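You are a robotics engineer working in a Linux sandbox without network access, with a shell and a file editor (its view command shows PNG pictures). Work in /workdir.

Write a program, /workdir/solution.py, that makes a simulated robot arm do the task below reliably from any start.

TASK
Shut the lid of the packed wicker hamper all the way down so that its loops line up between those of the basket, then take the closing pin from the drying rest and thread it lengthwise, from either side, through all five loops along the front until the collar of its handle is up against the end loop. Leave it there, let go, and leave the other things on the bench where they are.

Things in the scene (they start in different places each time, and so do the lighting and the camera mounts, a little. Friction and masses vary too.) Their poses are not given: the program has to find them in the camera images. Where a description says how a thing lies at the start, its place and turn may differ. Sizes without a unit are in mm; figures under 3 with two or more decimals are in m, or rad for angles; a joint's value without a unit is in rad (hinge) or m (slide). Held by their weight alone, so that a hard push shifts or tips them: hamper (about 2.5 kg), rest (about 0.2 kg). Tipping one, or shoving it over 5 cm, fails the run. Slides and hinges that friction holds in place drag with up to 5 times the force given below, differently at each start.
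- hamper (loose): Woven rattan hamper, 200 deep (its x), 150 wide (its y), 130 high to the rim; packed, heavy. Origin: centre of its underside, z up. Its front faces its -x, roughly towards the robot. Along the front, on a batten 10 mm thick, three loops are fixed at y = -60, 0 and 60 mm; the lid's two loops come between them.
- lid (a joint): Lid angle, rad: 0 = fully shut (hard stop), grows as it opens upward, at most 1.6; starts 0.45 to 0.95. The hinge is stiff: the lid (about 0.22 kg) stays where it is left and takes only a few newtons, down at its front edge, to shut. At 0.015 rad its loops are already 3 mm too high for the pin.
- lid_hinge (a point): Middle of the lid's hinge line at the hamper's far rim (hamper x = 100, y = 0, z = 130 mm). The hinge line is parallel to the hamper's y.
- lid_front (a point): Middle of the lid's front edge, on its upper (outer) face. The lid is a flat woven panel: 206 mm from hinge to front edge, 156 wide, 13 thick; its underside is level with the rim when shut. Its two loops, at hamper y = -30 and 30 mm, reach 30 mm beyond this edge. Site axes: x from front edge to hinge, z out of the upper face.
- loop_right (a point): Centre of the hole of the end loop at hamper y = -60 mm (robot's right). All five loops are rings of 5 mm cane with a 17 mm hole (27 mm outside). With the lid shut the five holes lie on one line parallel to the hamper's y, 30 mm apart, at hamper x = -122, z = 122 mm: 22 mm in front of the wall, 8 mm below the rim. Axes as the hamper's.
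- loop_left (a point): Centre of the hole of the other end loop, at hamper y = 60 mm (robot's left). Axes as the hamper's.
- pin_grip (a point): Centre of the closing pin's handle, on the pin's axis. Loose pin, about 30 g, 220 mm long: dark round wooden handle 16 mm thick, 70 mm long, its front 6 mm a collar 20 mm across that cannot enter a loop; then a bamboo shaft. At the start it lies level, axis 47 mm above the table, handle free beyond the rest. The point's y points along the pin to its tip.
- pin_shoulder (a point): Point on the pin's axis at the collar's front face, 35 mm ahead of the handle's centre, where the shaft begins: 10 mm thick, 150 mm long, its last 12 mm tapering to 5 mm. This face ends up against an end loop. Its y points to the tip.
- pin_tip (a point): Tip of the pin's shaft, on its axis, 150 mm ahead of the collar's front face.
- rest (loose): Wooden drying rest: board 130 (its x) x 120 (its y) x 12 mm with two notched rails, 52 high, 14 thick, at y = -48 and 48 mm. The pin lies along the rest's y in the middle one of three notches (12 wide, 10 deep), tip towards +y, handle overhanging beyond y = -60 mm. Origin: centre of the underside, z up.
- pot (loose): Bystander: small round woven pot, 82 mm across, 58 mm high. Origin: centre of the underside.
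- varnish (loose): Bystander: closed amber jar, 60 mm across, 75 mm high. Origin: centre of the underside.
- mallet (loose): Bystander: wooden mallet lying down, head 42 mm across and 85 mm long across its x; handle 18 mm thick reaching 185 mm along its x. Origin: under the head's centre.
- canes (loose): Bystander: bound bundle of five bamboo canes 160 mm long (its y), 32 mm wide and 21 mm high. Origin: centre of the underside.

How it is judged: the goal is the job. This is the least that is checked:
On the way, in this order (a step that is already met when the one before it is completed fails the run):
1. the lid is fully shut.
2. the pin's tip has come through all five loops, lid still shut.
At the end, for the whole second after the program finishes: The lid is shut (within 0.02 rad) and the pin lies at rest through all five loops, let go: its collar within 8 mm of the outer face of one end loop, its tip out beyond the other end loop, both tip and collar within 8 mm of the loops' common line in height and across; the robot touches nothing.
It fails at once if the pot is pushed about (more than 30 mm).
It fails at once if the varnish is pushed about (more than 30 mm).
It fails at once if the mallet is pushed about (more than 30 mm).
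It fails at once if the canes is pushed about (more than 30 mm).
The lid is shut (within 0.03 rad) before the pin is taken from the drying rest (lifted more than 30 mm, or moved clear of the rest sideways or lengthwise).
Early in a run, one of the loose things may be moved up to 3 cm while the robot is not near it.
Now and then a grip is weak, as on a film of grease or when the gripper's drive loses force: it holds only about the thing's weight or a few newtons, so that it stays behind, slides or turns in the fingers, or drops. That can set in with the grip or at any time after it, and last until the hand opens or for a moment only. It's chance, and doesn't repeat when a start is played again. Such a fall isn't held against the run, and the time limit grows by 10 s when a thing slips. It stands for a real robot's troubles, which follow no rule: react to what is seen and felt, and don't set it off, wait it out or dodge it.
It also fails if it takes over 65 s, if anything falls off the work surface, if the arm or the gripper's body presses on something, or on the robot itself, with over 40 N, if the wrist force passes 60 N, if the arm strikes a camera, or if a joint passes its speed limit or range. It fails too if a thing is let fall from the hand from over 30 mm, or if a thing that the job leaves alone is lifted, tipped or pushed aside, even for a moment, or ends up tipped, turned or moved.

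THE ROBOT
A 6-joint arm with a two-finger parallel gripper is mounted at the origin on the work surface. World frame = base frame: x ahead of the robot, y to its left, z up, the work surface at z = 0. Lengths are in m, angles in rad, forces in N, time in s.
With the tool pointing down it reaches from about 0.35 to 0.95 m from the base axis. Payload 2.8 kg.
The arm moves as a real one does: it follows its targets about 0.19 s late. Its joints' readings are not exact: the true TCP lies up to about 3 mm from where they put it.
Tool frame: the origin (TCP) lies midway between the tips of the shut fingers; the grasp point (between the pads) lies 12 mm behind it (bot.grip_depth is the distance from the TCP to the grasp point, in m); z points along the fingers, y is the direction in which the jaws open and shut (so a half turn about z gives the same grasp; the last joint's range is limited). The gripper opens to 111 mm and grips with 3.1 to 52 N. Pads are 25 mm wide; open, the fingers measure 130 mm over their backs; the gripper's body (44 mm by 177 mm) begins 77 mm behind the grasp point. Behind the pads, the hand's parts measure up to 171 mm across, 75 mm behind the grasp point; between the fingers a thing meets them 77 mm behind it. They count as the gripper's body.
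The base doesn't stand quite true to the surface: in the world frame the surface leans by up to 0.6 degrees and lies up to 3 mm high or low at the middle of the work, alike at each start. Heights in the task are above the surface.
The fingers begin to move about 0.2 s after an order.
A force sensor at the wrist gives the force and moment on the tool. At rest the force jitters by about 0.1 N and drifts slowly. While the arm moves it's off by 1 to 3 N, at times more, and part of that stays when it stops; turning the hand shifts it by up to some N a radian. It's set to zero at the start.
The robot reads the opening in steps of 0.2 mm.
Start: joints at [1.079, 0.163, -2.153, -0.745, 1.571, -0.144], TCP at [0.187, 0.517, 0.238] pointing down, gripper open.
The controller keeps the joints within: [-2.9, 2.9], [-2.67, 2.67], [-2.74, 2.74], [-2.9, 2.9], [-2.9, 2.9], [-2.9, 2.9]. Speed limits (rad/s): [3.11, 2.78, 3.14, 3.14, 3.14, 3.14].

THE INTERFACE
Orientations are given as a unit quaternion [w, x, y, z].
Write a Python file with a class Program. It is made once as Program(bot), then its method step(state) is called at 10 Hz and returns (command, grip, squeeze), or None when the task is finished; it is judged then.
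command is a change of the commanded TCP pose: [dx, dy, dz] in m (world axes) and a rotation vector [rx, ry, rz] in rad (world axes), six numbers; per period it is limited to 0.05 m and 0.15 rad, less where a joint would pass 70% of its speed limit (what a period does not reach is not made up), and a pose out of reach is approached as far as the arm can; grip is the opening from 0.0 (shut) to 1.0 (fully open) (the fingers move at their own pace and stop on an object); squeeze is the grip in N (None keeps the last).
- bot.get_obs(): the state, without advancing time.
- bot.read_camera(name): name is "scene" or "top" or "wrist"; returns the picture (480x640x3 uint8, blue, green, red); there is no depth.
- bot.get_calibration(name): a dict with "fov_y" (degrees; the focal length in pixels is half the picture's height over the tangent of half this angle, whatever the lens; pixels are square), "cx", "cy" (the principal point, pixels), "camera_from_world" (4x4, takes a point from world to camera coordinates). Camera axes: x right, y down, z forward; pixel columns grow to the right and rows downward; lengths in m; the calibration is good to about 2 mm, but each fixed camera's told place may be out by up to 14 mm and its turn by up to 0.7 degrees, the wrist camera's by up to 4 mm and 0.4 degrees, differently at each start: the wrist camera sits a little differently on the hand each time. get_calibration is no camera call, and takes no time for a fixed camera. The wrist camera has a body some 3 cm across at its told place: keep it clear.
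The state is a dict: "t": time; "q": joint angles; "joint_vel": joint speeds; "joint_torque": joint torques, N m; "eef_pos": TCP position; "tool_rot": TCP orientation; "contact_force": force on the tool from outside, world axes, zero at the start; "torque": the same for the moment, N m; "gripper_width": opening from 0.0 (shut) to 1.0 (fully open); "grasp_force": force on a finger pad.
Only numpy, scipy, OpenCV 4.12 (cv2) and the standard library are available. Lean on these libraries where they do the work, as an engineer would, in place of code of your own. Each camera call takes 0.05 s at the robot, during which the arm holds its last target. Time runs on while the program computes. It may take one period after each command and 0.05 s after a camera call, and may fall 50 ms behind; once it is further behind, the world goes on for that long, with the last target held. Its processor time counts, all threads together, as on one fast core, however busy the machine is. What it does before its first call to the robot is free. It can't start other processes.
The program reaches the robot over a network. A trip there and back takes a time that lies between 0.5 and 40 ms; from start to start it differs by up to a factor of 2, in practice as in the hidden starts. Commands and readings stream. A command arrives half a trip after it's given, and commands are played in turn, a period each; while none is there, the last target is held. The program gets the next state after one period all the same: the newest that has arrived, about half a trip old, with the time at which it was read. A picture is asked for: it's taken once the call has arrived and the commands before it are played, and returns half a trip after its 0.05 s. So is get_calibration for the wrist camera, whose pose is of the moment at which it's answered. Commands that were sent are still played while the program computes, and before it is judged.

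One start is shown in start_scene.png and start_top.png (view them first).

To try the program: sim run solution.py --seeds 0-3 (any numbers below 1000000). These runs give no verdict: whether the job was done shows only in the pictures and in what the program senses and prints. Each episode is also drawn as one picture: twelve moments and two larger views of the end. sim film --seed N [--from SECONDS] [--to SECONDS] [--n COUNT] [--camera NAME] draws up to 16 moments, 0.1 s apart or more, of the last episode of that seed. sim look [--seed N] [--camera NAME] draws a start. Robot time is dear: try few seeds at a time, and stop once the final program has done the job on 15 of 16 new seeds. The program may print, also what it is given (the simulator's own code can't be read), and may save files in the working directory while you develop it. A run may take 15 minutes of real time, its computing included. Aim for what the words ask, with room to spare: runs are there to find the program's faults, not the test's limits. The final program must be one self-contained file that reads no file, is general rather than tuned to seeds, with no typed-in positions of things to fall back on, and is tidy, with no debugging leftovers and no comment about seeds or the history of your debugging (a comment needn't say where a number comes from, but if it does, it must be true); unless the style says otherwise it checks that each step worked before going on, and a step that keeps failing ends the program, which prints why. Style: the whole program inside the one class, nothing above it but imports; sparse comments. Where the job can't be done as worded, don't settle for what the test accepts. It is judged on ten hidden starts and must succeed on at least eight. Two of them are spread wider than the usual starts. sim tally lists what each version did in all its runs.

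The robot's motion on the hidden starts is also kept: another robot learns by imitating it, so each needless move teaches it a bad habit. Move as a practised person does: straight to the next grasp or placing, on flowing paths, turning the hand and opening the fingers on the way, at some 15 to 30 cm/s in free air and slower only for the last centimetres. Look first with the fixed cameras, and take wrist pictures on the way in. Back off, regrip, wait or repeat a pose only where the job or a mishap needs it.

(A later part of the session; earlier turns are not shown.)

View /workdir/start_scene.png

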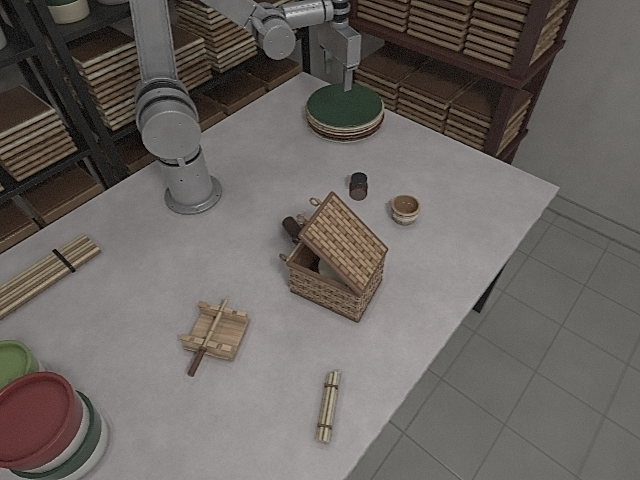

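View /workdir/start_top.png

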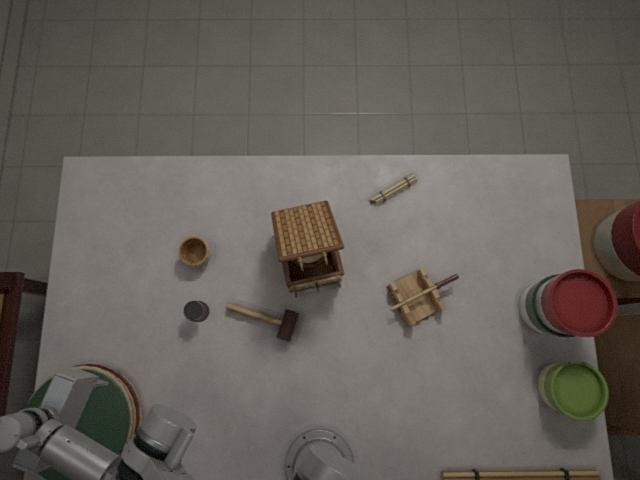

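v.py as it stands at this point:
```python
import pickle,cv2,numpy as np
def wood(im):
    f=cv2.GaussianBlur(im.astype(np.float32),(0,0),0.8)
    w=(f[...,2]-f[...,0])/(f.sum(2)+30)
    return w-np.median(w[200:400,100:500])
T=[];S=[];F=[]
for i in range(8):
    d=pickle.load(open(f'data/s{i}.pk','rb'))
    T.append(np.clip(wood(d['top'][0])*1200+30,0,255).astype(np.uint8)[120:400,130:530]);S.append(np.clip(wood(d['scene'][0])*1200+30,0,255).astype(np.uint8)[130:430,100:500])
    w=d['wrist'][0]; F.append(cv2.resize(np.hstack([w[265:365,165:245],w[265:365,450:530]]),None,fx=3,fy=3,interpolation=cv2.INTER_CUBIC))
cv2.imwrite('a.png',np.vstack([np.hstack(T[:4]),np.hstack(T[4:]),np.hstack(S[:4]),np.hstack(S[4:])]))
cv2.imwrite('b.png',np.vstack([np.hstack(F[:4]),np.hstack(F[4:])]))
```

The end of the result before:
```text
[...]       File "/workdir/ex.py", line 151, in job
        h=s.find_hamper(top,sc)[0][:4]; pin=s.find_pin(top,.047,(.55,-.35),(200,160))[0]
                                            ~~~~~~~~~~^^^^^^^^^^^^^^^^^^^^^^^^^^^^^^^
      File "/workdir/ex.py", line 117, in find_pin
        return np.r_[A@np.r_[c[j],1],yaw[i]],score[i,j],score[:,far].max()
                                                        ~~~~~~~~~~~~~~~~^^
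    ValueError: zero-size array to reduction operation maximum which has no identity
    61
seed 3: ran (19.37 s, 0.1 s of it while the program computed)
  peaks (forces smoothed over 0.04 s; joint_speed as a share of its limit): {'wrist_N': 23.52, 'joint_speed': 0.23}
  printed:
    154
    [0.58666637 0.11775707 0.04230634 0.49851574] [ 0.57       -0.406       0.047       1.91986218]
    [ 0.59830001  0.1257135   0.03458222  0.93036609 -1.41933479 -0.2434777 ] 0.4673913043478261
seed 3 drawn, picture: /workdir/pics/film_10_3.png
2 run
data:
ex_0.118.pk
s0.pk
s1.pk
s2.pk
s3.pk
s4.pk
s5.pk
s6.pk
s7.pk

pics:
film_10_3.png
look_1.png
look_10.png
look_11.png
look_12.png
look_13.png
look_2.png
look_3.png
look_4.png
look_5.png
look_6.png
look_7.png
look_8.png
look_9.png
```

```bash
cd /workdir; cat > v.py <<'E'
import pickle,cv2,numpy as np
np.set_printoptions(precision=4,suppress=True,linewidth=170)
log,pics,info=pickle.load(open('data/ex_0.118.pk','rb'))
for st,c in log: print(f"{st['t']:.3f}",c[:3,3],(st['eef_pos']-c[:3,3])*1000,st['contact_force'].round(1),round(st['gripper_width'],2),st['q'][[0,5]])
print([p[0] for p in pics])
ims=[cv2.putText(p[1].copy(),p[0],(10,30),0,1,(0,255,0)) for p in pics]
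ims=[cv2.resize(i,(400,300)) for i in ims]
while len(ims)%5: ims.append(ims[0]*0)
cv2.imwrite('a.png',np.vstack([np.hstack(ims[i:i+5]) for i in range(0,len(ims),5)]))
g={p[0]:p[1] for p in pics}
cv2.imwrite('b.png',np.vstack([np.hstack([g['still'],g['press'],g['above']]),np.hstack([g['above2'],g['pin'],g['pin2']])]))
E
python3 v.py
```

View /workdir/a.png

View /workdir/b.png

```text
0.000 [0.1872 0.5167 0.2378] [0. 0. 0.] [0. 0. 0.] 1.0 [ 1.0786 -0.1444]
0.158 [0.1872 0.5167 0.2378] [ 0.0229 -0.0048  0.0139] [-0.1  0.2  0.1] 1.0 [ 1.0786 -0.1444]
0.358 [0.189  0.5153 0.2382] [-1.8112  1.4178 -0.3561] [-0.  -0.2 -0.1] 1.0 [ 1.0786 -0.1444]
0.458 [0.1943 0.5112 0.2393] [-7.0445  5.5182 -1.4255] [-0.7 -0.3 -0.1] 1.0 [ 1.0785 -0.1473]
0.508 [0.1943 0.5112 0.2393] [-6.26    5.2207 -1.4407] [-1.  -0.6  0.1] 0.98 [ 1.077  -0.1522]
0.608 [0.2028 0.5046 0.241 ] [-10.6617  10.4312  -1.7026] [-0.9  0.6  0.4] 0.88 [ 1.0693 -0.1629]
0.708 [0.214  0.4959 0.2434] [-15.2167  16.2104  -0.7855] [-0.2  0.8 -0.3] 0.77 [ 1.0559 -0.1822]
0.808 [0.2278 0.4852 0.2462] [-20.316   18.8792  -2.252 ] [-0.3  0.7 -2.4] 0.66 [ 1.0347 -0.212 ]
0.867 [0.2278 0.4852 0.2462] [-13.8069  13.7222  -0.8814] [ 1.2  1.3 -1.3] 0.6 [ 1.0194 -0.2338]
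0.967 [0.2437 0.4729 0.2495] [-19.3603  18.4574  -1.309 ] [-0.7  0.8 -0.9] 0.48 [ 0.9954 -0.2659]
1.067 [0.2616 0.459  0.2532] [-26.3141  23.7098  -3.0598] [-0.2  0.9 -1.4] 0.37 [ 0.9694 -0.3062]
1.167 [0.281  0.444  0.2572] [-30.8668  27.2863  -4.3264] [-0.1  1.3 -0.9] 0.26 [ 0.934  -0.3587]
1.217 [0.281  0.444  0.2572] [-22.2044  20.7073  -2.4337] [-0.9 -0.3 -1.2] 0.21 [ 0.9133 -0.3884]
1.317 [0.3016 0.4279 0.2615] [-27.0943  24.7791  -2.7925] [-0.4  0.   0.4] 0.1 [ 0.8756 -0.4393]
1.417 [0.3233 0.4112 0.266 ] [-33.5093  29.3677  -4.4817] [0.6 0.  0.1] 0.01 [ 0.8384 -0.4961]
1.517 [0.3455 0.394  0.2706] [-37.758   30.8905  -6.9323] [-1.5 -0.9 -1.4] 0.0 [ 0.7925 -0.5632]
1.567 [0.3455 0.394  0.2706] [-28.3101  21.9811  -6.2562] [-0.4 -1.8  0.4] 0.0 [ 0.7674 -0.5992]
1.667 [0.368  0.3765 0.2752] [-33.5644  24.2648  -8.4633] [-1.2  0.1  0.2] 0.0 [ 0.7231 -0.6593]
1.767 [0.3906 0.359  0.2799] [-38.9479  28.5137  -9.5205] [-0.3 -0.4  1.2] 0.0 [ 0.682 -0.722]
1.867 [0.4128 0.3417 0.2845] [-40.7854  30.2397  -9.8147] [ 0.3 -0.9 -1.4] 0.0 [ 0.6343 -0.7925]
1.917 [0.4128 0.3417 0.2845] [-29.9379  21.9843  -7.098 ] [ 0.9 -1.6 -2.3] 0.0 [ 0.6093 -0.8288]
2.017 [0.4344 0.325  0.2889] [-32.7922  24.1503  -6.1313] [-0.6  1.4  0.8] 0.0 [ 0.5663 -0.8879]
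2.117 [0.4551 0.309  0.2932] [-36.6691  27.0197  -4.6832] [-2.1 -0.3  0.9] 0.0 [ 0.5285 -0.9468]
2.217 [0.4745 0.2939 0.2972] [-36.806   27.4555  -3.5746] [-0.1 -0.3  0.6] 0.0 [ 0.487  -1.0097]
2.275 [0.4745 0.2939 0.2972] [-25.3255  18.5365  -1.2345] [ 2.1  0.7 -0.6] 0.0 [ 0.4626 -1.046 ]
2.375 [0.4924 0.2801 0.3009] [-27.2781  19.6627  -2.3079] [-0.2  0.2  0.4] 0.0 [ 0.429  -1.0933]
2.475 [0.5083 0.2677 0.3042] [-29.6482  21.2616  -2.7719] [-0.2 -0.4 -0.1] 0.0 [ 0.4011 -1.1387]
2.575 [0.5221 0.257  0.3071] [-28.014   20.2044  -1.9719] [-0.7 -0.5 -1.3] 0.0 [ 0.3712 -1.1854]
2.625 [0.5221 0.257  0.3071] [-20.4397  14.3426  -0.3547] [ 1.9 -0.3 -2.4] 0.0 [ 0.3567 -1.2076]
2.725 [0.5333 0.2483 0.3094] [-19.4327  13.2328  -0.6731] [ 1.1  0.  -0.4] 0.0 [ 0.3331 -1.2421]
2.825 [0.5418 0.2418 0.3111] [-18.1782  12.1986  -0.435 ] [-0.2  0.5  0.1] 0.0 [ 0.3152 -1.272 ]
2.925 [0.547  0.2377 0.3122] [-13.3545   9.4475   0.4478] [-0.3 -0.3 -0.9] 0.0 [ 0.2987 -1.2985]
2.975 [0.547  0.2377 0.3122] [-9.0751  6.4454  0.6537] [ 0.2 -0.8 -0.9] 0.0 [ 0.2917 -1.3095]
3.075 [0.5489 0.2363 0.3126] [-5.0139  3.5037 -0.2414] [-1.4 -1.1 -0. ] 0.0 [ 0.2817 -1.3248]
3.175 [0.5489 0.2363 0.3126] [-2.0943  1.6085 -0.1413] [-0.3  0.5 -0.6] 0.0 [ 0.2769 -1.3332]
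3.275 [0.5489 0.2363 0.3126] [-0.6862  0.7566  0.4583] [-0.1  0.  -0.6] 0.0 [ 0.2748 -1.3372]
3.375 [0.5489 0.2363 0.3126] [-0.1938  0.5562  0.8461] [-0.3 -0.4 -0.3] 0.0 [ 0.2743 -1.3387]
3.475 [0.5489 0.2363 0.3126] [-0.0039  0.482   0.9093] [-0.1  0.  -0.5] 0.0 [ 0.2741 -1.3392]
3.575 [0.5489 0.2363 0.3126] [0.026  0.6186 0.7961] [-0.5 -0.2 -0.3] 0.0 [ 0.274  -1.3394]
3.633 [0.5489 0.2363 0.3126] [0.0513 0.5817 0.7229] [-0.1 -0.3 -0.7] 0.0 [ 0.2739 -1.3394]
3.733 [0.549  0.233  0.3114] [0.0136 3.6723 1.7725] [-0.3 -0.2 -0.2] 0.0 [ 0.2736 -1.3398]
3.833 [0.5494 0.2241 0.3083] [ 0.2828 11.148   5.0323] [-0.1  0.7 -0.4] 0.0 [ 0.2709 -1.3431]
3.883 [0.5494 0.2241 0.3083] [1.0833 9.2185 5.0065] [-0.1  0.8  0.2] 0.0 [ 0.2674 -1.347 ]
3.983 [0.5499 0.2107 0.3035] [ 0.6813 16.8373  6.6457] [ 0.2 -0.5  0.4] 0.0 [ 0.258  -1.3555]
4.083 [0.5506 0.1942 0.2976] [-0.0924 24.773   7.0042] [-0.3  0.7  0.2] 0.0 [ 0.244  -1.3704]
4.183 [0.5514 0.1758 0.291 ] [-0.7062 29.892   7.781 ] [ 1.   0.7 -1.9] 0.0 [ 0.2218 -1.3926]
4.233 [0.5514 0.1758 0.291 ] [-0.3744 21.8996  5.5049] [ 1.5  0.5 -1.1] 0.0 [ 0.2083 -1.4058]
4.333 [0.5522 0.1568 0.2842] [-0.5702 26.1402  8.7919] [-0.5 -1.8 -1.4] 0.0 [ 0.183  -1.4287]
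4.433 [0.553  0.1384 0.2776] [-0.5141 30.5137 11.5124] [-0.7  0.5  0.8] 0.0 [ 0.1587 -1.4545]
4.533 [0.5537 0.1219 0.2717] [-0.6661 30.2514 11.4095] [-1.   1.2 -1.1] 0.0 [ 0.1294 -1.484 ]
4.583 [0.5537 0.1219 0.2717] [-0.3771 21.6056  8.4597] [0.4 0.3 0.5] 0.0 [ 0.1142 -1.4988]
4.683 [0.5543 0.1086 0.267 ] [-0.4325 20.451   8.8114] [ 0.4 -0.5 -0. ] 0.0 [ 0.0886 -1.5224]
4.783 [0.5547 0.0996 0.2638] [-0.1303 18.2664  9.2419] [-0.1 -1.  -0.4] 0.0 [ 0.0688 -1.5436]
4.883 [0.5548 0.0964 0.2626] [ 0.0987 11.3984  7.8692] [-0.1  0.8 -0.5] 0.0 [ 0.0507 -1.5616]
4.983 [0.5548 0.0964 0.2626] [0.3235 4.542  5.0363] [-0.5 -0.1 -0.9] 0.0 [ 0.0384 -1.5734]
5.083 [0.5548 0.0964 0.2626] [0.3172 1.6339 2.5351] [ 0.5 -0.9 -0.3] 0.0 [ 0.0332 -1.5788]
5.183 [0.5548 0.0964 0.2626] [0.2538 0.9304 1.3008] [-0.  -0.2 -0.5] 0.0 [ 0.0319 -1.581 ]
5.283 [0.5548 0.0964 0.2626] [0.2703 0.8342 1.0461] [ 0.2  0.  -0.8] 0.0 [ 0.0318 -1.5817]
5.383 [0.5548 0.0964 0.2626] [0.2641 0.7481 0.9724] [ 0.2  0.  -0.4] 0.0 [ 0.0316 -1.582 ]
5.442 [0.5548 0.0964 0.2626] [0.2638 0.6924 0.928 ] [ 0.1  0.1 -0.2] 0.0 [ 0.0315 -1.582 ]
5.542 [0.5526 0.0963 0.2585] [2.4414 0.7009 4.8529] [ 0.5 -0.  -0.6] 0.0 [ 0.0314 -1.5821]
5.642 [0.5476 0.0961 0.2494] [ 6.4316  0.8118 12.0038] [ 0.5 -0.4  0.2] 0.0 [ 0.0313 -1.5821]
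5.742 [0.5427 0.0959 0.2404] [ 8.2696  0.8355 15.4119] [-0.2  0.7  0.8] 0.0 [ 0.0311 -1.5821]
5.842 [0.5405 0.0958 0.2363] [ 5.915   0.6803 11.1256] [-1.  -0.7 -0.4] 0.0 [ 0.0309 -1.5822]
5.942 [0.5405 0.0958 0.2363] [2.1592 0.5011 4.1046] [ 0.1  0.7 -0.6] 0.0 [ 0.0308 -1.5823]
6.042 [0.5368 0.0956 0.2311] [4.2322 0.5917 6.2161] [-0.3 -0.4  0.2] 0.0 [ 0.0308 -1.5824]
6.142 [0.5334 0.0955 0.2257] [6.7338 0.6799 9.9985] [ 1.5 -0.3  4.6] 0.0 [ 0.0307 -1.5824]
6.242 [0.5301 0.0953 0.2203] [ 7.1294  0.6853 11.3684] [4.7 0.8 2.2] 0.0 [ 0.0306 -1.5825]
6.342 [0.5271 0.0952 0.2147] [ 6.5525  0.663  11.193 ] [4.8 0.8 1.4] 0.0 [ 0.0305 -1.5825]
6.442 [0.5242 0.0951 0.209 ] [ 6.2641  0.6635 11.3334] [5.4 0.4 1.4] 0.0 [ 0.0305 -1.5826]
6.542 [0.5216 0.095  0.2033] [ 6.0303  0.6352 11.6103] [4.9 0.8 1.7] 0.0 [ 0.0304 -1.5826]
6.642 [0.5191 0.0949 0.1974] [ 5.6464  0.6297 11.7828] [5.4 1.5 2.6] 0.0 [ 0.0304 -1.5827]
6.742 [0.5168 0.0948 0.1915] [ 5.316   0.6012 12.0206] [5.3 0.8 2.6] 0.0 [ 0.0303 -1.5827]
6.842 [0.5148 0.0947 0.1855] [ 4.9476  0.5737 12.139 ] [4.9 0.5 1.3] 0.0 [ 0.0302 -1.5828]
6.942 [0.513  0.0946 0.1794] [ 4.4059  0.591  12.0602] [4.5 0.3 2.6] 0.0 [ 0.0302 -1.5829]
7.042 [0.5113 0.0946 0.1732] [ 3.7927  0.5199 11.8034] [ 4.9 -1.2  2.8] 0.0 [ 0.0301 -1.5829]
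7.142 [0.5099 0.0945 0.167 ] [ 3.275   0.4897 11.6875] [ 5.7 -0.1  1.5] 0.0 [ 0.03   -1.5829]
7.242 [0.5088 0.0944 0.1608] [ 2.8054  0.5041 11.6359] [ 5.2 -0.2  2.6] 0.0 [ 0.03  -1.583]
7.342 [0.5088 0.0944 0.1608] [1.2829 0.4121 5.388 ] [ 3.9 -0.8  3.6] 0.0 [ 0.03  -1.583]
7.442 [0.5088 0.0944 0.1608] [0.0599 0.4119 1.0146] [ 3.4 -0.1  3. ] 0.0 [ 0.03  -1.583]
7.542 [0.5088 0.0944 0.1608] [-0.0408  0.4304  0.2516] [ 2.6 -0.4  2.8] 0.0 [ 0.0301 -1.583 ]
7.642 [0.5088 0.0944 0.1602] [-0.0831  0.4168  0.895 ] [ 1.9 -0.4  1.6] 0.0 [ 0.0301 -1.5831]
7.742 [0.5088 0.0944 0.1596] [-0.1213  0.4126  1.524 ] [ 1.2 -0.4  0.8] 0.0 [ 0.0301 -1.5831]
7.842 [0.5088 0.0944 0.159 ] [-0.0402  0.4113  1.9828] [-2.2 -0.8  4.4] 0.0 [ 0.03  -1.583]
7.942 [0.5088 0.0944 0.1584] [-0.1364  0.4217  1.733 ] [-3.5 -0.6  4.6] 0.0 [ 0.0301 -1.5831]
8.042 [0.5088 0.0944 0.1578] [-0.2284  0.3884  1.4065] [-4.4 -0.7  4.7] 0.0 [ 0.03  -1.583]
8.142 [0.5088 0.0944 0.1572] [-0.1348  0.408   1.3774] [-4.1 -0.6  4.8] 0.0 [ 0.03   -1.5831]
8.242 [0.5088 0.0944 0.1566] [0.0471 0.4371 1.5458] [-3.8 -0.5  4.2] 0.0 [ 0.0301 -1.583 ]
8.342 [0.5088 0.0944 0.156 ] [0.0708 0.3797 1.5431] [-3.8 -0.7  4.4] 0.0 [ 0.03   -1.5831]
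8.442 [0.5088 0.0944 0.1554] [0.1524 0.4071 1.6205] [-3.6 -0.3  4.3] 0.0 [ 0.03   -1.5831]
8.542 [0.5088 0.0944 0.1548] [0.1492 0.4402 1.6281] [-4.3 -0.6  4.5] 0.0 [ 0.0301 -1.5831]
8.642 [0.5088 0.0944 0.1542] [0.1783 0.4078 1.6586] [-4.7 -0.2  4.4] 0.0 [ 0.03  -1.583]
8.742 [0.5088 0.0944 0.1536] [0.2359 0.4369 1.6816] [-4.3 -0.   4.2] 0.0 [ 0.0301 -1.583 ]
8.842 [0.5088 0.0944 0.153 ] [0.1968 0.4369 1.6732] [-4.6 -0.1  4.3] 0.0 [ 0.0301 -1.583 ]
8.942 [0.5088 0.0944 0.1524] [0.2129 0.4128 1.6608] [-3.7 -0.2  4.3] 0.0 [ 0.03   -1.5831]
9.042 [0.5088 0.0944 0.1518] [0.1615 0.414  1.6133] [-4.4  0.1  4.4] 0.0 [ 0.03  -1.583]
9.142 [0.5088 0.0944 0.1512] [0.2369 0.4113 1.6922] [-4.1 -0.5  4.3] 0.0 [ 0.03  -1.583]
9.242 [0.5088 0.0944 0.1506] [0.2089 0.4127 1.6693] [-4.1 -0.3  4.1] 0.0 [ 0.03  -1.583]
9.342 [0.5088 0.0944 0.15  ] [0.2137 0.3906 1.6485] [-4.8 -0.4  4.4] 0.0 [ 0.03   -1.5831]
9.442 [0.5088 0.0944 0.1494] [0.222 0.418 1.671] [-4.4 -0.4  4.4] 0.0 [ 0.03  -1.583]
9.542 [0.5088 0.0944 0.1488] [0.2277 0.4116 1.6771] [-4.2 -0.5  4.2] 0.0 [ 0.03  -1.583]
9.642 [0.5088 0.0944 0.1482] [0.228  0.4412 1.6837] [-4.5 -0.1  4.4] 0.0 [ 0.0301 -1.583 ]
9.742 [0.5088 0.0944 0.1476] [0.2231 0.4107 1.6728] [-3.7 -0.5  4.5] 0.0 [ 0.03  -1.583]
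9.842 [0.5088 0.0944 0.147 ] [0.2508 0.4303 1.7017] [-4.3 -0.5  4.5] 0.0 [ 0.0301 -1.583 ]
9.942 [0.5088 0.0944 0.1464] [0.2513 0.4112 1.703 ] [-3.8 -0.5  4.8] 0.0 [ 0.03  -1.583]
10.042 [0.5088 0.0944 0.1458] [0.2491 0.4063 1.7011] [-4.2  0.   4.3] 0.0 [ 0.03  -1.583]
10.142 [0.5088 0.0944 0.1452] [0.1875 0.4001 1.6595] [-4.6 -0.2  4.5] 0.0 [ 0.03  -1.583]
10.242 [0.5088 0.0944 0.1446] [0.2393 0.4231 1.6896] [-3.8 -0.8  4.4] 0.0 [ 0.03  -1.583]
10.342 [0.5088 0.0944 0.144 ] [0.2216 0.4066 1.6543] [-4.3 -0.6  4.1] 0.0 [ 0.03  -1.583]
10.442 [0.5088 0.0944 0.1434] [0.2261 0.4111 1.6901] [-5.6 -0.7  5.6] 0.0 [ 0.03   -1.5831]
10.542 [0.5088 0.0944 0.1428] [0.6672 0.2728 2.1946] [-8.  -0.6 12.5] 0.0 [ 0.03   -1.5831]
10.642 [0.5088 0.0944 0.1422] [1.1311 0.2177 2.7549] [-9.3 -1.3 15.4] 0.0 [ 0.03   -1.5831]
10.742 [0.5088 0.0944 0.1422] [1.5788 0.2069 2.6696] [-9.4 -1.4 18.9] 0.0 [ 0.0301 -1.583 ]
10.842 [0.5088 0.0944 0.1422] [1.8663 0.1929 2.6192] [-9.9 -1.5 20.8] 0.0 [ 0.03   -1.5831]
10.942 [0.5088 0.0944 0.1422] [1.9794 0.217  2.6469] [-9.9 -1.9 21.1] 0.0 [ 0.0301 -1.5831]
11.042 [0.5088 0.0944 0.1422] [2.0135 0.2119 2.66  ] [-10.   -1.7  20.9] 0.0 [ 0.0301 -1.5831]
11.142 [0.5088 0.0944 0.1422] [1.9903 0.2025 2.635 ] [-9.8 -1.7 20.6] 0.0 [ 0.03  -1.583]
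11.192 [0.5088 0.0944 0.1422] [1.9954 0.2084 2.674 ] [-9.9 -1.4 21. ] 0.0 [ 0.0301 -1.583 ]
11.292 [0.5088 0.0944 0.1474] [ 2.0034  0.1969 -2.5659] [-10.   -1.5  21. ] 0.0 [ 0.0301 -1.5831]
11.392 [0.5088 0.0944 0.157 ] [  1.8319   0.1999 -12.0559] [ 5.3 -0.7  8.6] 0.0 [ 0.03   -1.5831]
11.492 [0.5088 0.0944 0.1622] [ -2.2098   0.0842 -16.719 ] [-0.9 -0.3 -1.1] 0.0 [ 0.03   -1.5831]
11.592 [0.5088 0.0944 0.1622] [ -3.7419   0.0476 -10.7148] [-0.5 -0.1 -0.8] 0.0 [ 0.03  -1.583]
11.692 [0.5088 0.0944 0.1622] [-1.0008  0.1092 -2.5258] [0.2 0.4 0. ] 0.0 [ 0.03  -1.583]
11.792 [0.5088 0.0944 0.1622] [-0.2403  0.1388 -0.0394] [-0.4 -0.2 -0.3] 0.0 [ 0.03  -1.583]
11.892 [0.5088 0.0944 0.1622] [-0.3558  0.1608 -0.2089] [ 0.  -0.1 -0.7] 0.0 [ 0.0301 -1.583 ]
11.942 [0.5088 0.0944 0.1622] [-0.3231  0.1616 -0.2173] [-0.3  0.1 -0.5] 0.0 [ 0.0301 -1.583 ]
12.042 [0.5088 0.0944 0.1652] [-0.2021  0.1544 -3.158 ] [-0.1 -0.1 -0.7] 0.0 [ 0.03   -1.5831]
12.142 [0.5088 0.0944 0.1726] [-0.483   0.1445 -9.7797] [ 0.2 -0.1 -0.5] 0.0 [ 0.03  -1.583]
12.242 [0.5088 0.0944 0.1822] [ -0.5028   0.1513 -15.073 ] [-0.3 -0.2 -0. ] 0.07 [ 0.03   -1.5831]
12.342 [0.5088 0.0944 0.1918] [ -0.0841   0.1965 -16.3096] [-0.3 -0.8 -0.3] 0.18 [ 0.0301 -1.583 ]
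12.442 [0.5088 0.0944 0.1992] [  0.5359   0.2193 -13.4427] [ 0.2 -0.3 -1. ] 0.29 [ 0.0301 -1.583 ]
12.542 [0.5088 0.0944 0.2022] [ 0.8365  0.1763 -7.2799] [ 0.3 -0.2  0.1] 0.4 [ 0.03   -1.5831]
12.642 [0.5088 0.0944 0.2022] [ 0.9536  0.1872 -1.193 ] [ 0.5 -0.7  0.1] 0.44 [ 0.03  -1.583]
12.742 [0.5088 0.0944 0.2022] [0.6339 0.1736 0.6237] [-0.3 -0.2 -0.3] 0.45 [ 0.03  -1.583]
12.842 [0.5088 0.0944 0.2022] [0.2015 0.1635 0.321 ] [-0.5 -0.  -0.3] 0.45 [ 0.03  -1.583]
12.942 [0.5088 0.0944 0.2022] [0.0671 0.3501 0.1786] [ 0.1  0.  -0.4] 0.45 [ 0.03  -1.583]
13.000 [0.5088 0.0944 0.2022] [0.1179 0.3763 0.2038] [-0.1 -0.1 -0.5] 0.45 [ 0.0301 -1.583 ]
13.100 [0.509  0.0922 0.2019] [-0.1501  2.614   0.4407] [-0.3 -0.2 -0.4] 0.45 [ 0.03   -1.5834]
13.200 [0.5096 0.0857 0.2011] [-0.469   8.0244  1.3323] [-0.5  0.3 -0.4] 0.45 [ 0.0279 -1.5872]
13.250 [0.5096 0.0857 0.2011] [-0.1963  6.4409  1.306 ] [-0.7 -0.3 -0.6] 0.45 [ 0.0248 -1.5917]
13.350 [0.5105 0.0754 0.1998] [-0.4296 12.6455  2.5636] [-0.3 -0.4  0.8] 0.45 [ 0.0167 -1.6017]
13.450 [0.5118 0.0615 0.1981] [-0.6387 19.9931  4.2561] [ 0.1  0.3 -0. ] 0.45 [ 0.004  -1.6198]
13.550 [0.5133 0.0447 0.196 ] [ 0.3376 26.2403  7.3121] [-1.3 -0.5 -1.7] 0.45 [-0.0168 -1.6481]
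13.600 [0.5133 0.0447 0.196 ] [ 1.0053 19.4887  7.1968] [-0.4 -0.8 -3. ] 0.45 [-0.0299 -1.6657]
13.700 [0.5151 0.0251 0.1936] [ 0.4867 26.1109  9.1916] [-1.1  0.  -0.3] 0.45 [-0.0551 -1.6974]
13.800 [0.5171 0.0031 0.1909] [-0.0921 34.0898 10.4651] [-1.3 -0.5  1.1] 0.45 [-0.082  -1.7361]
13.900 [ 0.5193 -0.0207  0.1879] [-0.4492 39.5003 11.1411] [-0.1 -0.4 -0.9] 0.45 [-0.1175 -1.785 ]
13.950 [ 0.5193 -0.0207  0.1879] [ 0.3027 28.9683  9.5799] [-0.9  0.1  0.1] 0.45 [-0.1376 -1.8123]
14.050 [ 0.5216 -0.0461  0.1847] [-1.5304 35.2943  9.0946] [-3.   1.4  1. ] 0.45 [-0.1741 -1.8587]
14.150 [ 0.5241 -0.0726  0.1814] [-4.1617 43.3317  8.5224] [-2.2 -0.1  0.8] 0.45 [-0.2094 -1.9096]
14.250 [ 0.5266 -0.0999  0.178 ] [-5.83   47.9166  8.0543] [-1.2  0.4 -1.2] 0.45 [-0.252 -1.969]
14.308 [ 0.5266 -0.0999  0.178 ] [-4.241  33.1134  6.3942] [ 1.2  0.8 -0.5] 0.45 [-0.2787 -2.0057]
14.408 [ 0.5291 -0.1276  0.1746] [-5.2438 39.1759  6.4346] [ 0.2 -0.  -0.2] 0.45 [-0.3173 -2.0552]
14.508 [ 0.5317 -0.1553  0.1712] [-5.7377 46.6282  7.7668] [-1.   1.7 -0.4] 0.45 [-0.3523 -2.1075]
14.608 [ 0.5342 -0.1826  0.1678] [-5.4967 49.3188  8.7975] [-0.4 -1.5 -0. ] 0.45 [-0.3932 -2.1662]
14.658 [ 0.5342 -0.1826  0.1678] [-4.2224 36.1346  7.194 ] [-0.2 -1.4 -0.7] 0.45 [-0.4147 -2.1964]
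14.758 [ 0.5366 -0.2091  0.1645] [-5.0615 39.7366  6.782 ] [-0.2  2.  -0. ] 0.45 [-0.4514 -2.2455]
14.858 [ 0.5389 -0.2345  0.1613] [-5.1141 44.2316  7.9239] [-1.5 -1.5  0.1] 0.45 [-0.4831 -2.2939]
14.958 [ 0.5411 -0.2583  0.1584] [-3.9588 44.0686  9.5453] [-0.2  1.6 -0.5] 0.45 [-0.5174 -2.3451]
15.008 [ 0.5411 -0.2583  0.1584] [-2.3581 31.5929  8.6155] [-1.2 -1.6 -0.7] 0.45 [-0.5347 -2.3704]
15.108 [ 0.5431 -0.2802  0.1556] [-2.5527 32.6176  8.4329] [0.7 0.7 1.1] 0.45 [-0.5636 -2.4106]
15.208 [ 0.5449 -0.2998  0.1532] [-2.8916 34.5745  8.7297] [-1.8  0.7 -0. ] 0.45 [-0.5872 -2.4483]
15.308 [ 0.5465 -0.3167  0.1511] [-2.4012 32.2649  9.1649] [-1.3 -0.4 -0.2] 0.45 [-0.6115 -2.486 ]
15.358 [ 0.5465 -0.3167  0.1511] [-1.5843 22.9062  7.9947] [0.4 0.4 0.3] 0.45 [-0.6233 -2.5038]
15.458 [ 0.5477 -0.3305  0.1494] [-1.9359 21.6385  6.7383] [-0.4 -0.6 -0.5] 0.45 [-0.6421 -2.5314]
15.558 [ 0.5487 -0.3409  0.1481] [-1.7093 20.3186  5.5379] [ 0.5 -0.4 -0.5] 0.45 [-0.6558 -2.555 ]
15.658 [ 0.5493 -0.3474  0.1473] [-0.9572 15.563   4.1799] [1.5 0.  0.6] 0.45 [-0.6685 -2.5759]
15.717 [ 0.5493 -0.3474  0.1473] [-0.518  10.051   2.8258] [ 0.9 -0.7 -0.4] 0.45 [-0.6748 -2.5859]
15.817 [ 0.5495 -0.3496  0.147 ] [-0.4252  5.9903  1.1843] [-0.8 -0.4 -0.8] 0.45 [-0.6822 -2.597 ]
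15.917 [ 0.5495 -0.3496  0.147 ] [-0.1163  2.8613  0.7492] [-0.3 -0.3 -0.8] 0.45 [-0.6857 -2.6034]
16.017 [ 0.5495 -0.3496  0.147 ] [0.2704 1.3314 1.0363] [-0.3 -0.7 -0.4] 0.45 [-0.6871 -2.6063]
16.117 [ 0.5495 -0.3496  0.147 ] [0.4141 0.8392 1.1661] [-0.4 -0.1 -0.5] 0.45 [-0.6876 -2.6074]
16.217 [ 0.5495 -0.3496  0.147 ] [0.4266 0.7166 1.0587] [-0.2 -0.2 -0.1] 0.45 [-0.6877 -2.6079]
16.317 [ 0.5495 -0.3496  0.147 ] [0.3815 0.6033 0.8961] [-0.3 -0.1 -0.2] 0.45 [-0.6879 -2.608 ]
16.367 [ 0.5495 -0.3496  0.147 ] [0.3608 0.5916 0.8157] [-0.3 -0.2 -0.2] 0.45 [-0.6879 -2.608 ]
16.467 [ 0.5501 -0.3512  0.1448] [-0.2098  2.0574  2.9198] [-0.4 -0.  -0.2] 0.45 [-0.6881 -2.6081]
16.567 [ 0.5516 -0.3555  0.1387] [-1.6678  5.7077  7.9282] [0.  0.1 0.4] 0.45 [-0.6888 -2.6089]
16.617 [ 0.5516 -0.3555  0.1387] [-1.5897  4.932   6.3221] [-0.4  0.5  0.6] 0.45 [-0.6896 -2.6098]
16.717 [ 0.5539 -0.3618  0.1297] [-3.693   9.1627 10.1424] [ 0.  -0.7  0.4] 0.45 [-0.6919 -2.6119]
16.817 [ 0.5567 -0.3695  0.1188] [-4.3031 12.1843 16.2069] [-0.1 -0.  -0.2] 0.45 [-0.6952 -2.6153]
16.917 [ 0.5597 -0.3778  0.107 ] [-4.5601 14.0118 20.0809] [-0.6  1.9  0.4] 0.45 [-0.7001 -2.6203]
16.975 [ 0.5597 -0.3778  0.107 ] [-3.0662  9.696  13.7617] [-0.   0.7  0.5] 0.45 [-0.7036 -2.6235]
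17.075 [ 0.5628 -0.3862  0.0952] [-4.6708 12.3074 14.2488] [-0.2  0.9 -0.2] 0.45 [-0.7088 -2.6282]
17.175 [ 0.5656 -0.3938  0.0843] [-4.7751 13.6016 17.6421] [ 0.5  1.1 -1.3] 0.45 [-0.7134 -2.6332]
17.275 [ 0.5679 -0.4001  0.0753] [-3.7428 12.2447 18.3073] [ 0.6 -1.5 -1.8] 0.45 [-0.7187 -2.6386]
17.325 [ 0.5679 -0.4001  0.0753] [-2.5741  8.76   13.0696] [ 0.6 -1.3 -0.8] 0.45 [-0.7214 -2.6411]
17.425 [ 0.5694 -0.4044  0.0692] [-2.8828  7.9952  9.1593] [-0.9 -0.8 -1.3] 0.45 [-0.7257 -2.6451]
17.525 [ 0.57  -0.406  0.067] [-1.9906  5.6078  5.8282] [-0.5 -0.2 -1.1] 0.45 [-0.7286 -2.6482]
17.625 [ 0.57  -0.406  0.067] [-0.5891  2.4564  2.9018] [-0.5 -0.4 -0.5] 0.45 [-0.7307 -2.6503]
17.725 [ 0.57  -0.406  0.067] [-0.0772  1.1457  1.3231] [ 0.5 -0.1  0. ] 0.45 [-0.7316 -2.6512]
17.825 [ 0.57  -0.406  0.067] [0.2907 0.6533 1.2754] [-0.3  0.6 -0.6] 0.45 [-0.7318 -2.6516]
17.925 [ 0.57  -0.406  0.067] [0.5658 0.41   1.598 ] [ 0.2  0.4 -0.2] 0.45 [-0.7318 -2.6517]
18.025 [ 0.57  -0.406  0.067] [0.5704 0.3618 1.6024] [ 0.1  0.1 -0.2] 0.45 [-0.7318 -2.6518]
18.075 [ 0.57  -0.406  0.067] [0.5601 0.3271 1.6155] [ 0.   0.2 -0.1] 0.45 [-0.7318 -2.6518]
['start', 'in', 'in', 'in', 'in', 'in', 'in', 'in', 'in', 'still', 'in2', 'in2', 'in2', 'still2', 'press', 'above', 'above2', 'topin', 'topin', 'topin', 'topin', 'topin', 'topin', 'topin', 'topin', 'pin', 'topin2', 'topin2', 'topin2', 'pin2']
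```

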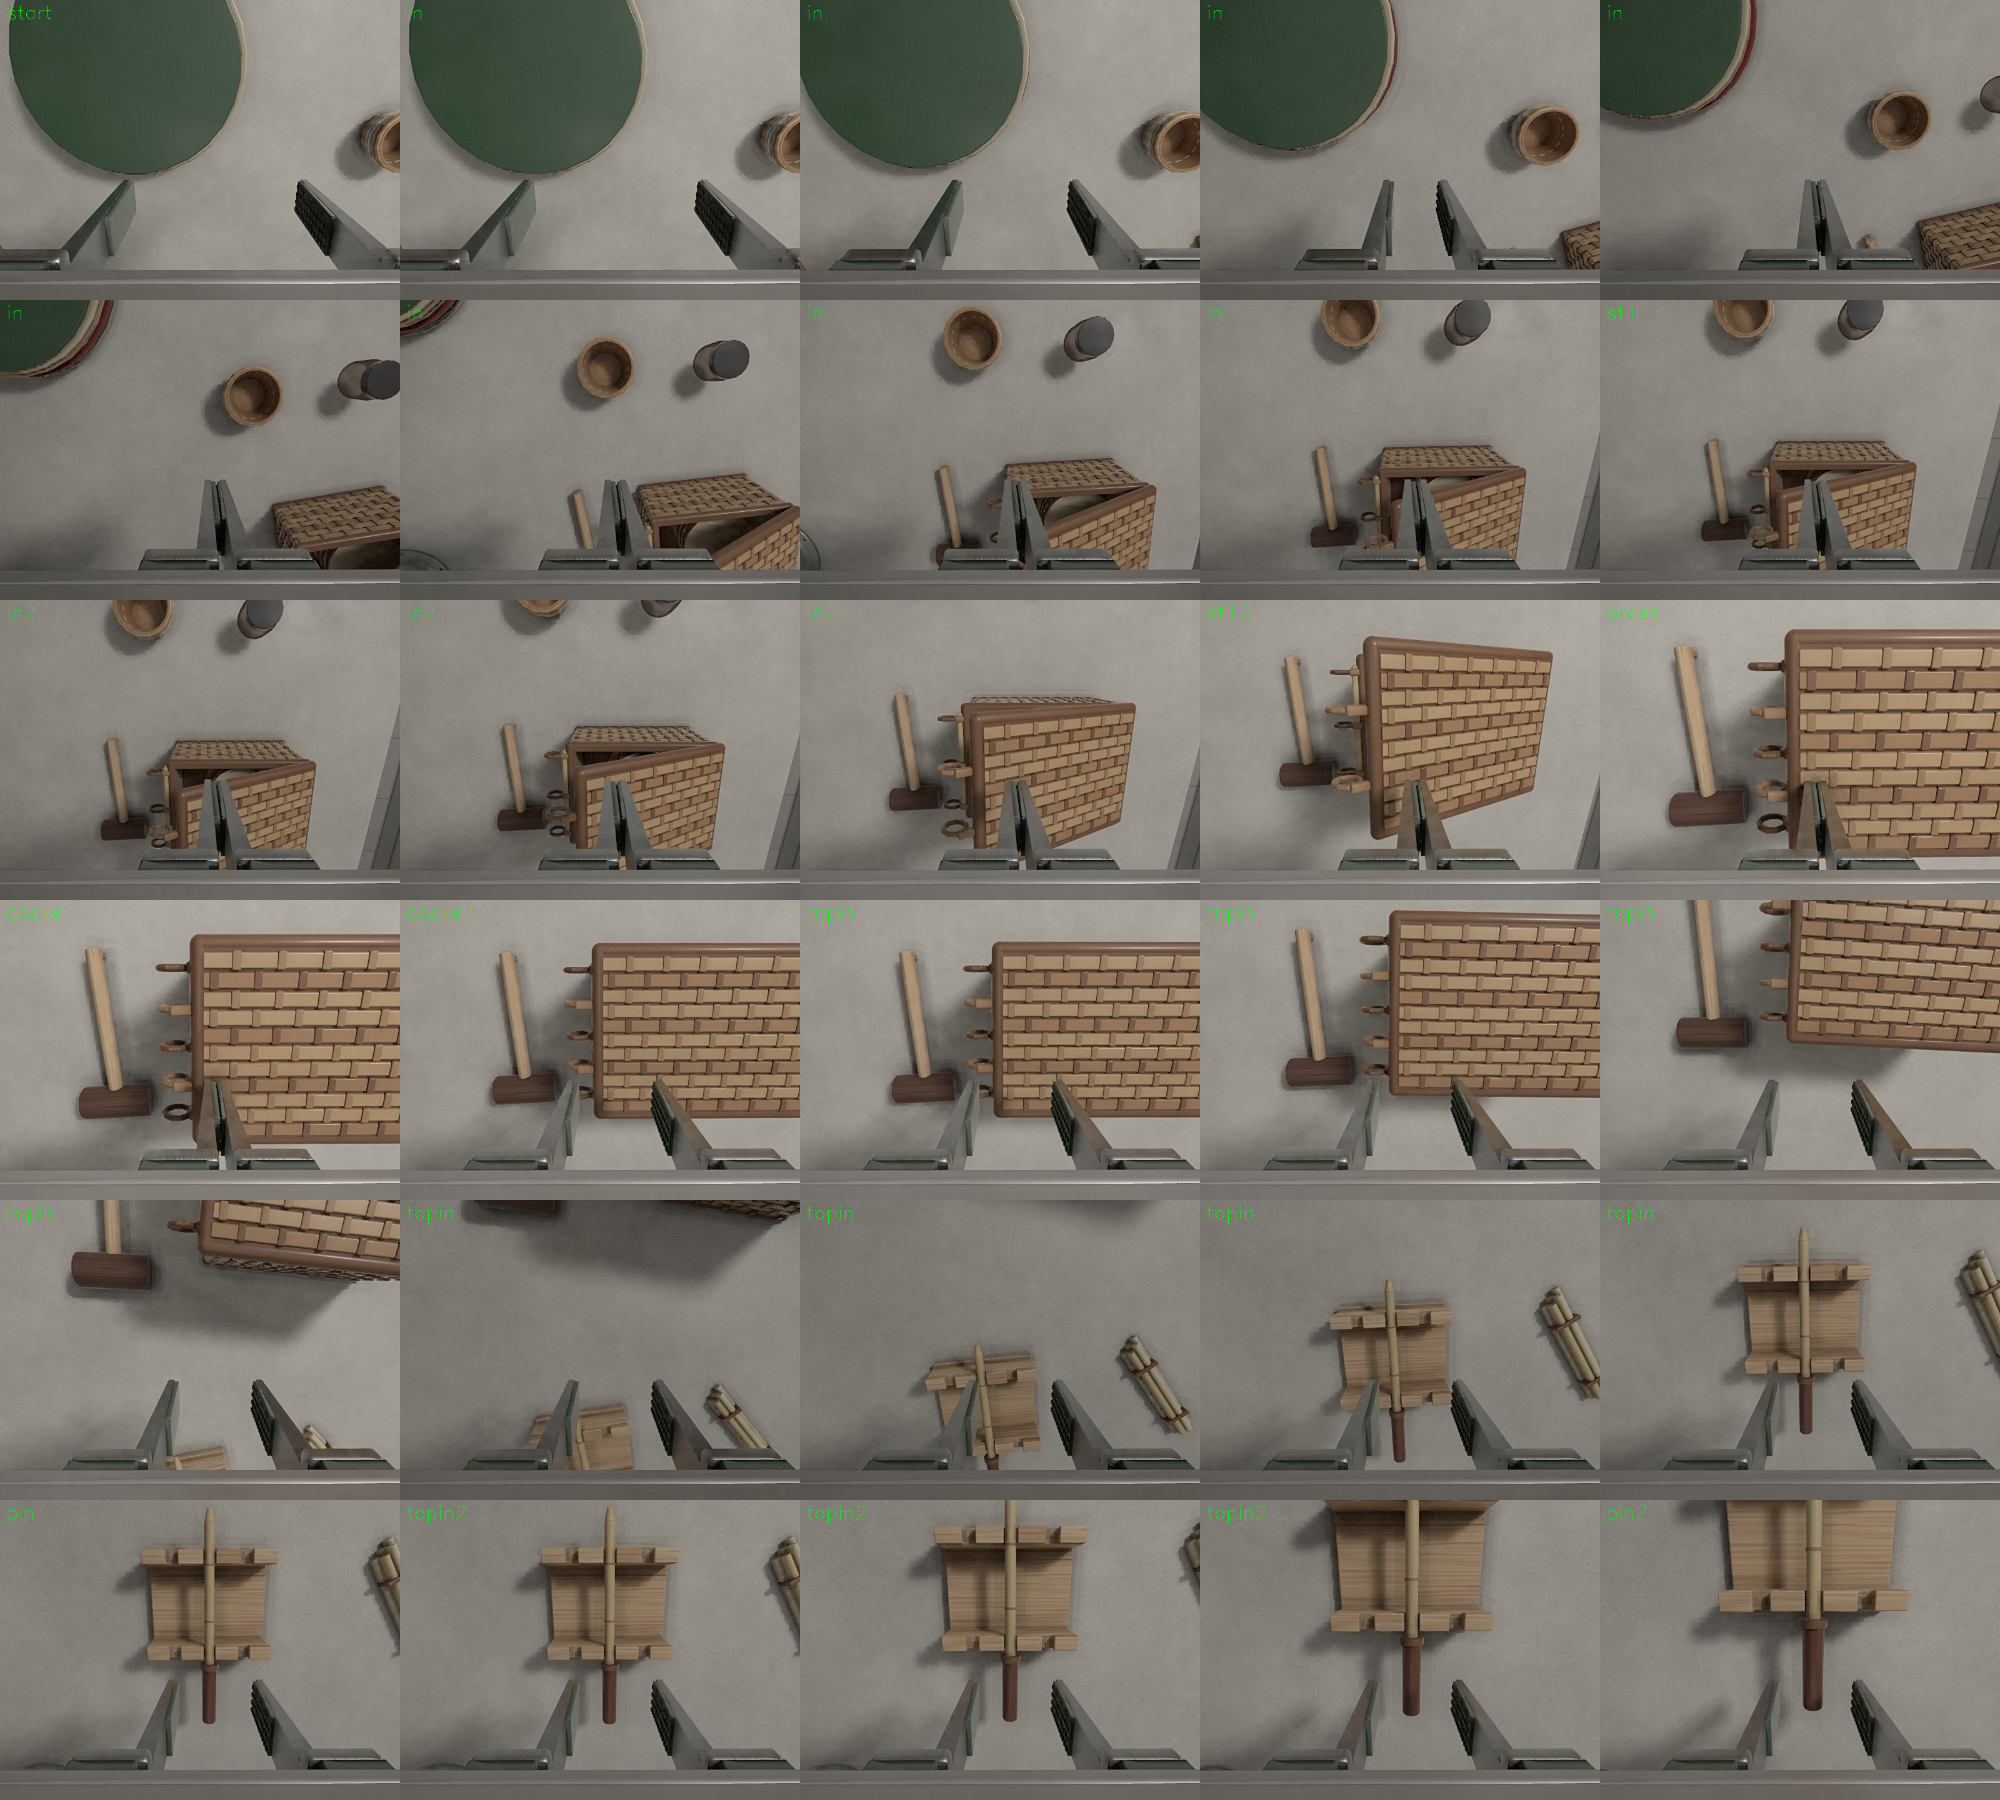

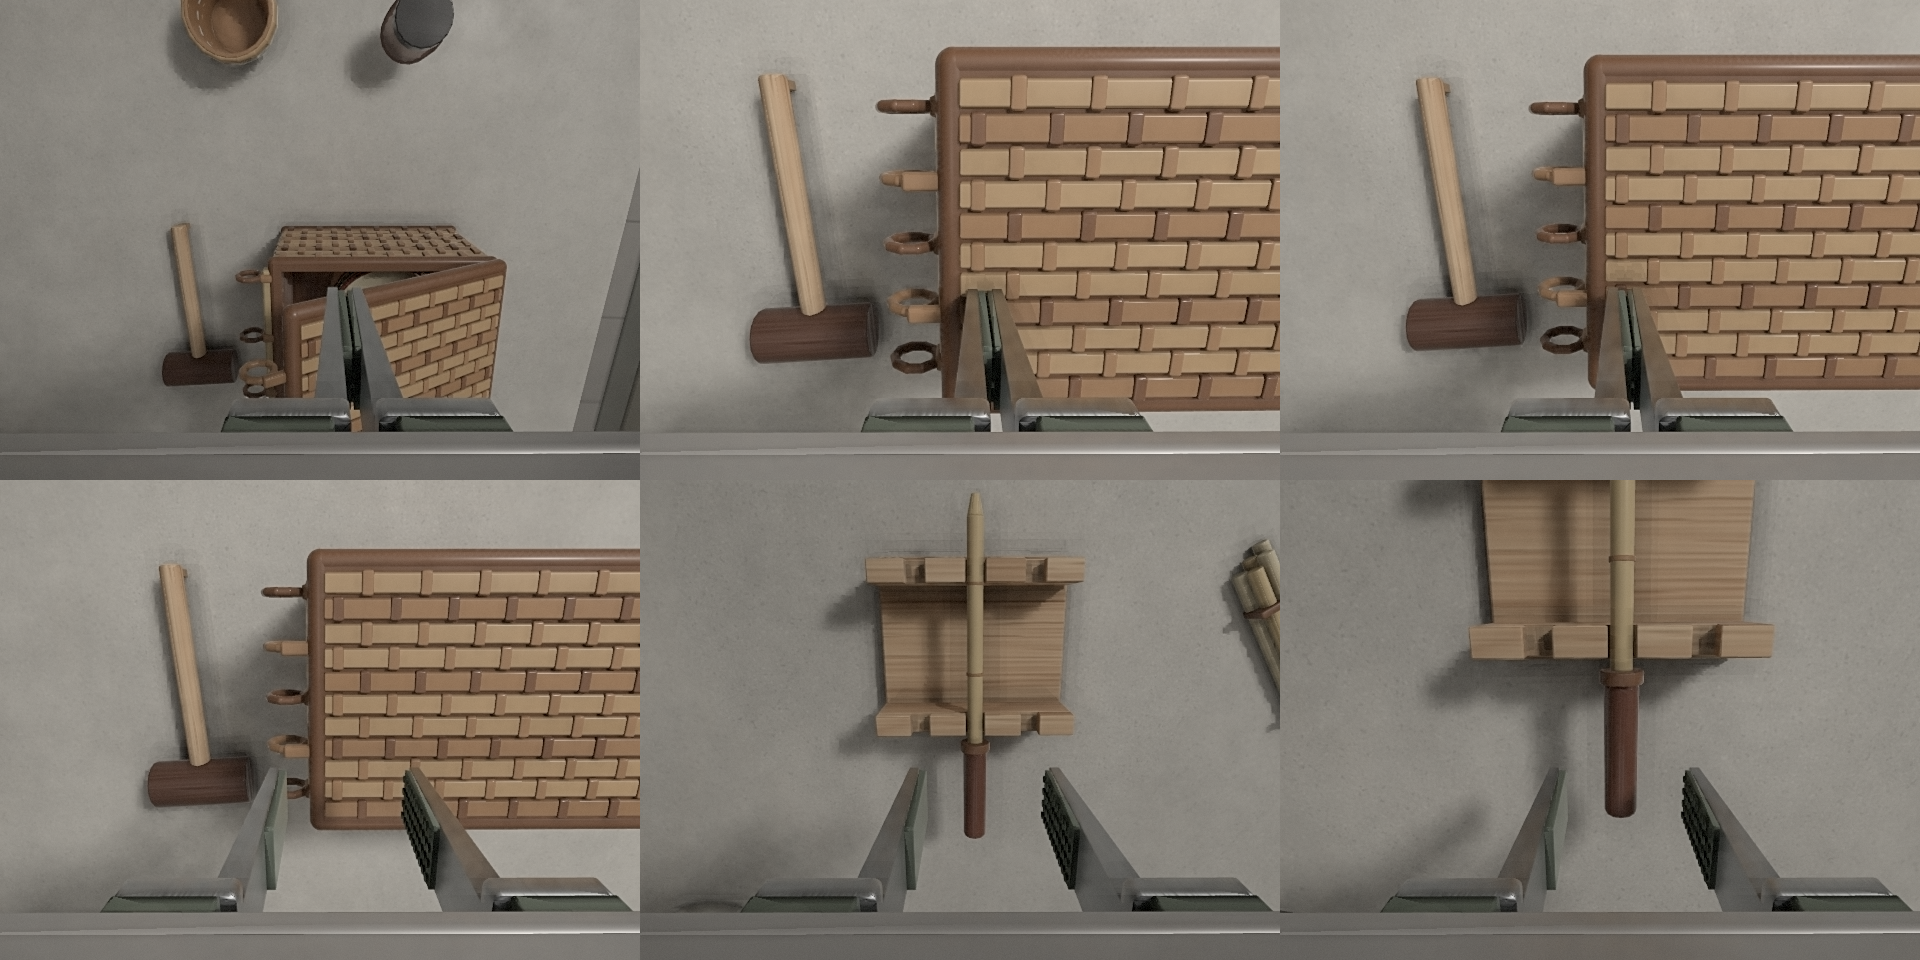

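```bash
cd /workdir; cat > v.py <<'E'
import pickle,cv2,numpy as np
log,pics,info=pickle.load(open('data/ex_0.118.pk','rb'))
g={p[0]:p[1] for p in pics}
z=lambda i:cv2.resize(i,None,fx=3,fy=3,interpolation=cv2.INTER_CUBIC)
d=pickle.load(open(f'data/s3.pk','rb'))['wrist'][0]
cv2.imwrite('b.png',np.hstack([z(g['press'][30:410,220:380]),z(g['pin'][0:380,295:375]),z(g['pin2'][0:380,290:390]),z(d[100:480,100:240]),z(d[100:480,450:590])]))
E
python3 v.py
```

View /workdir/b.png

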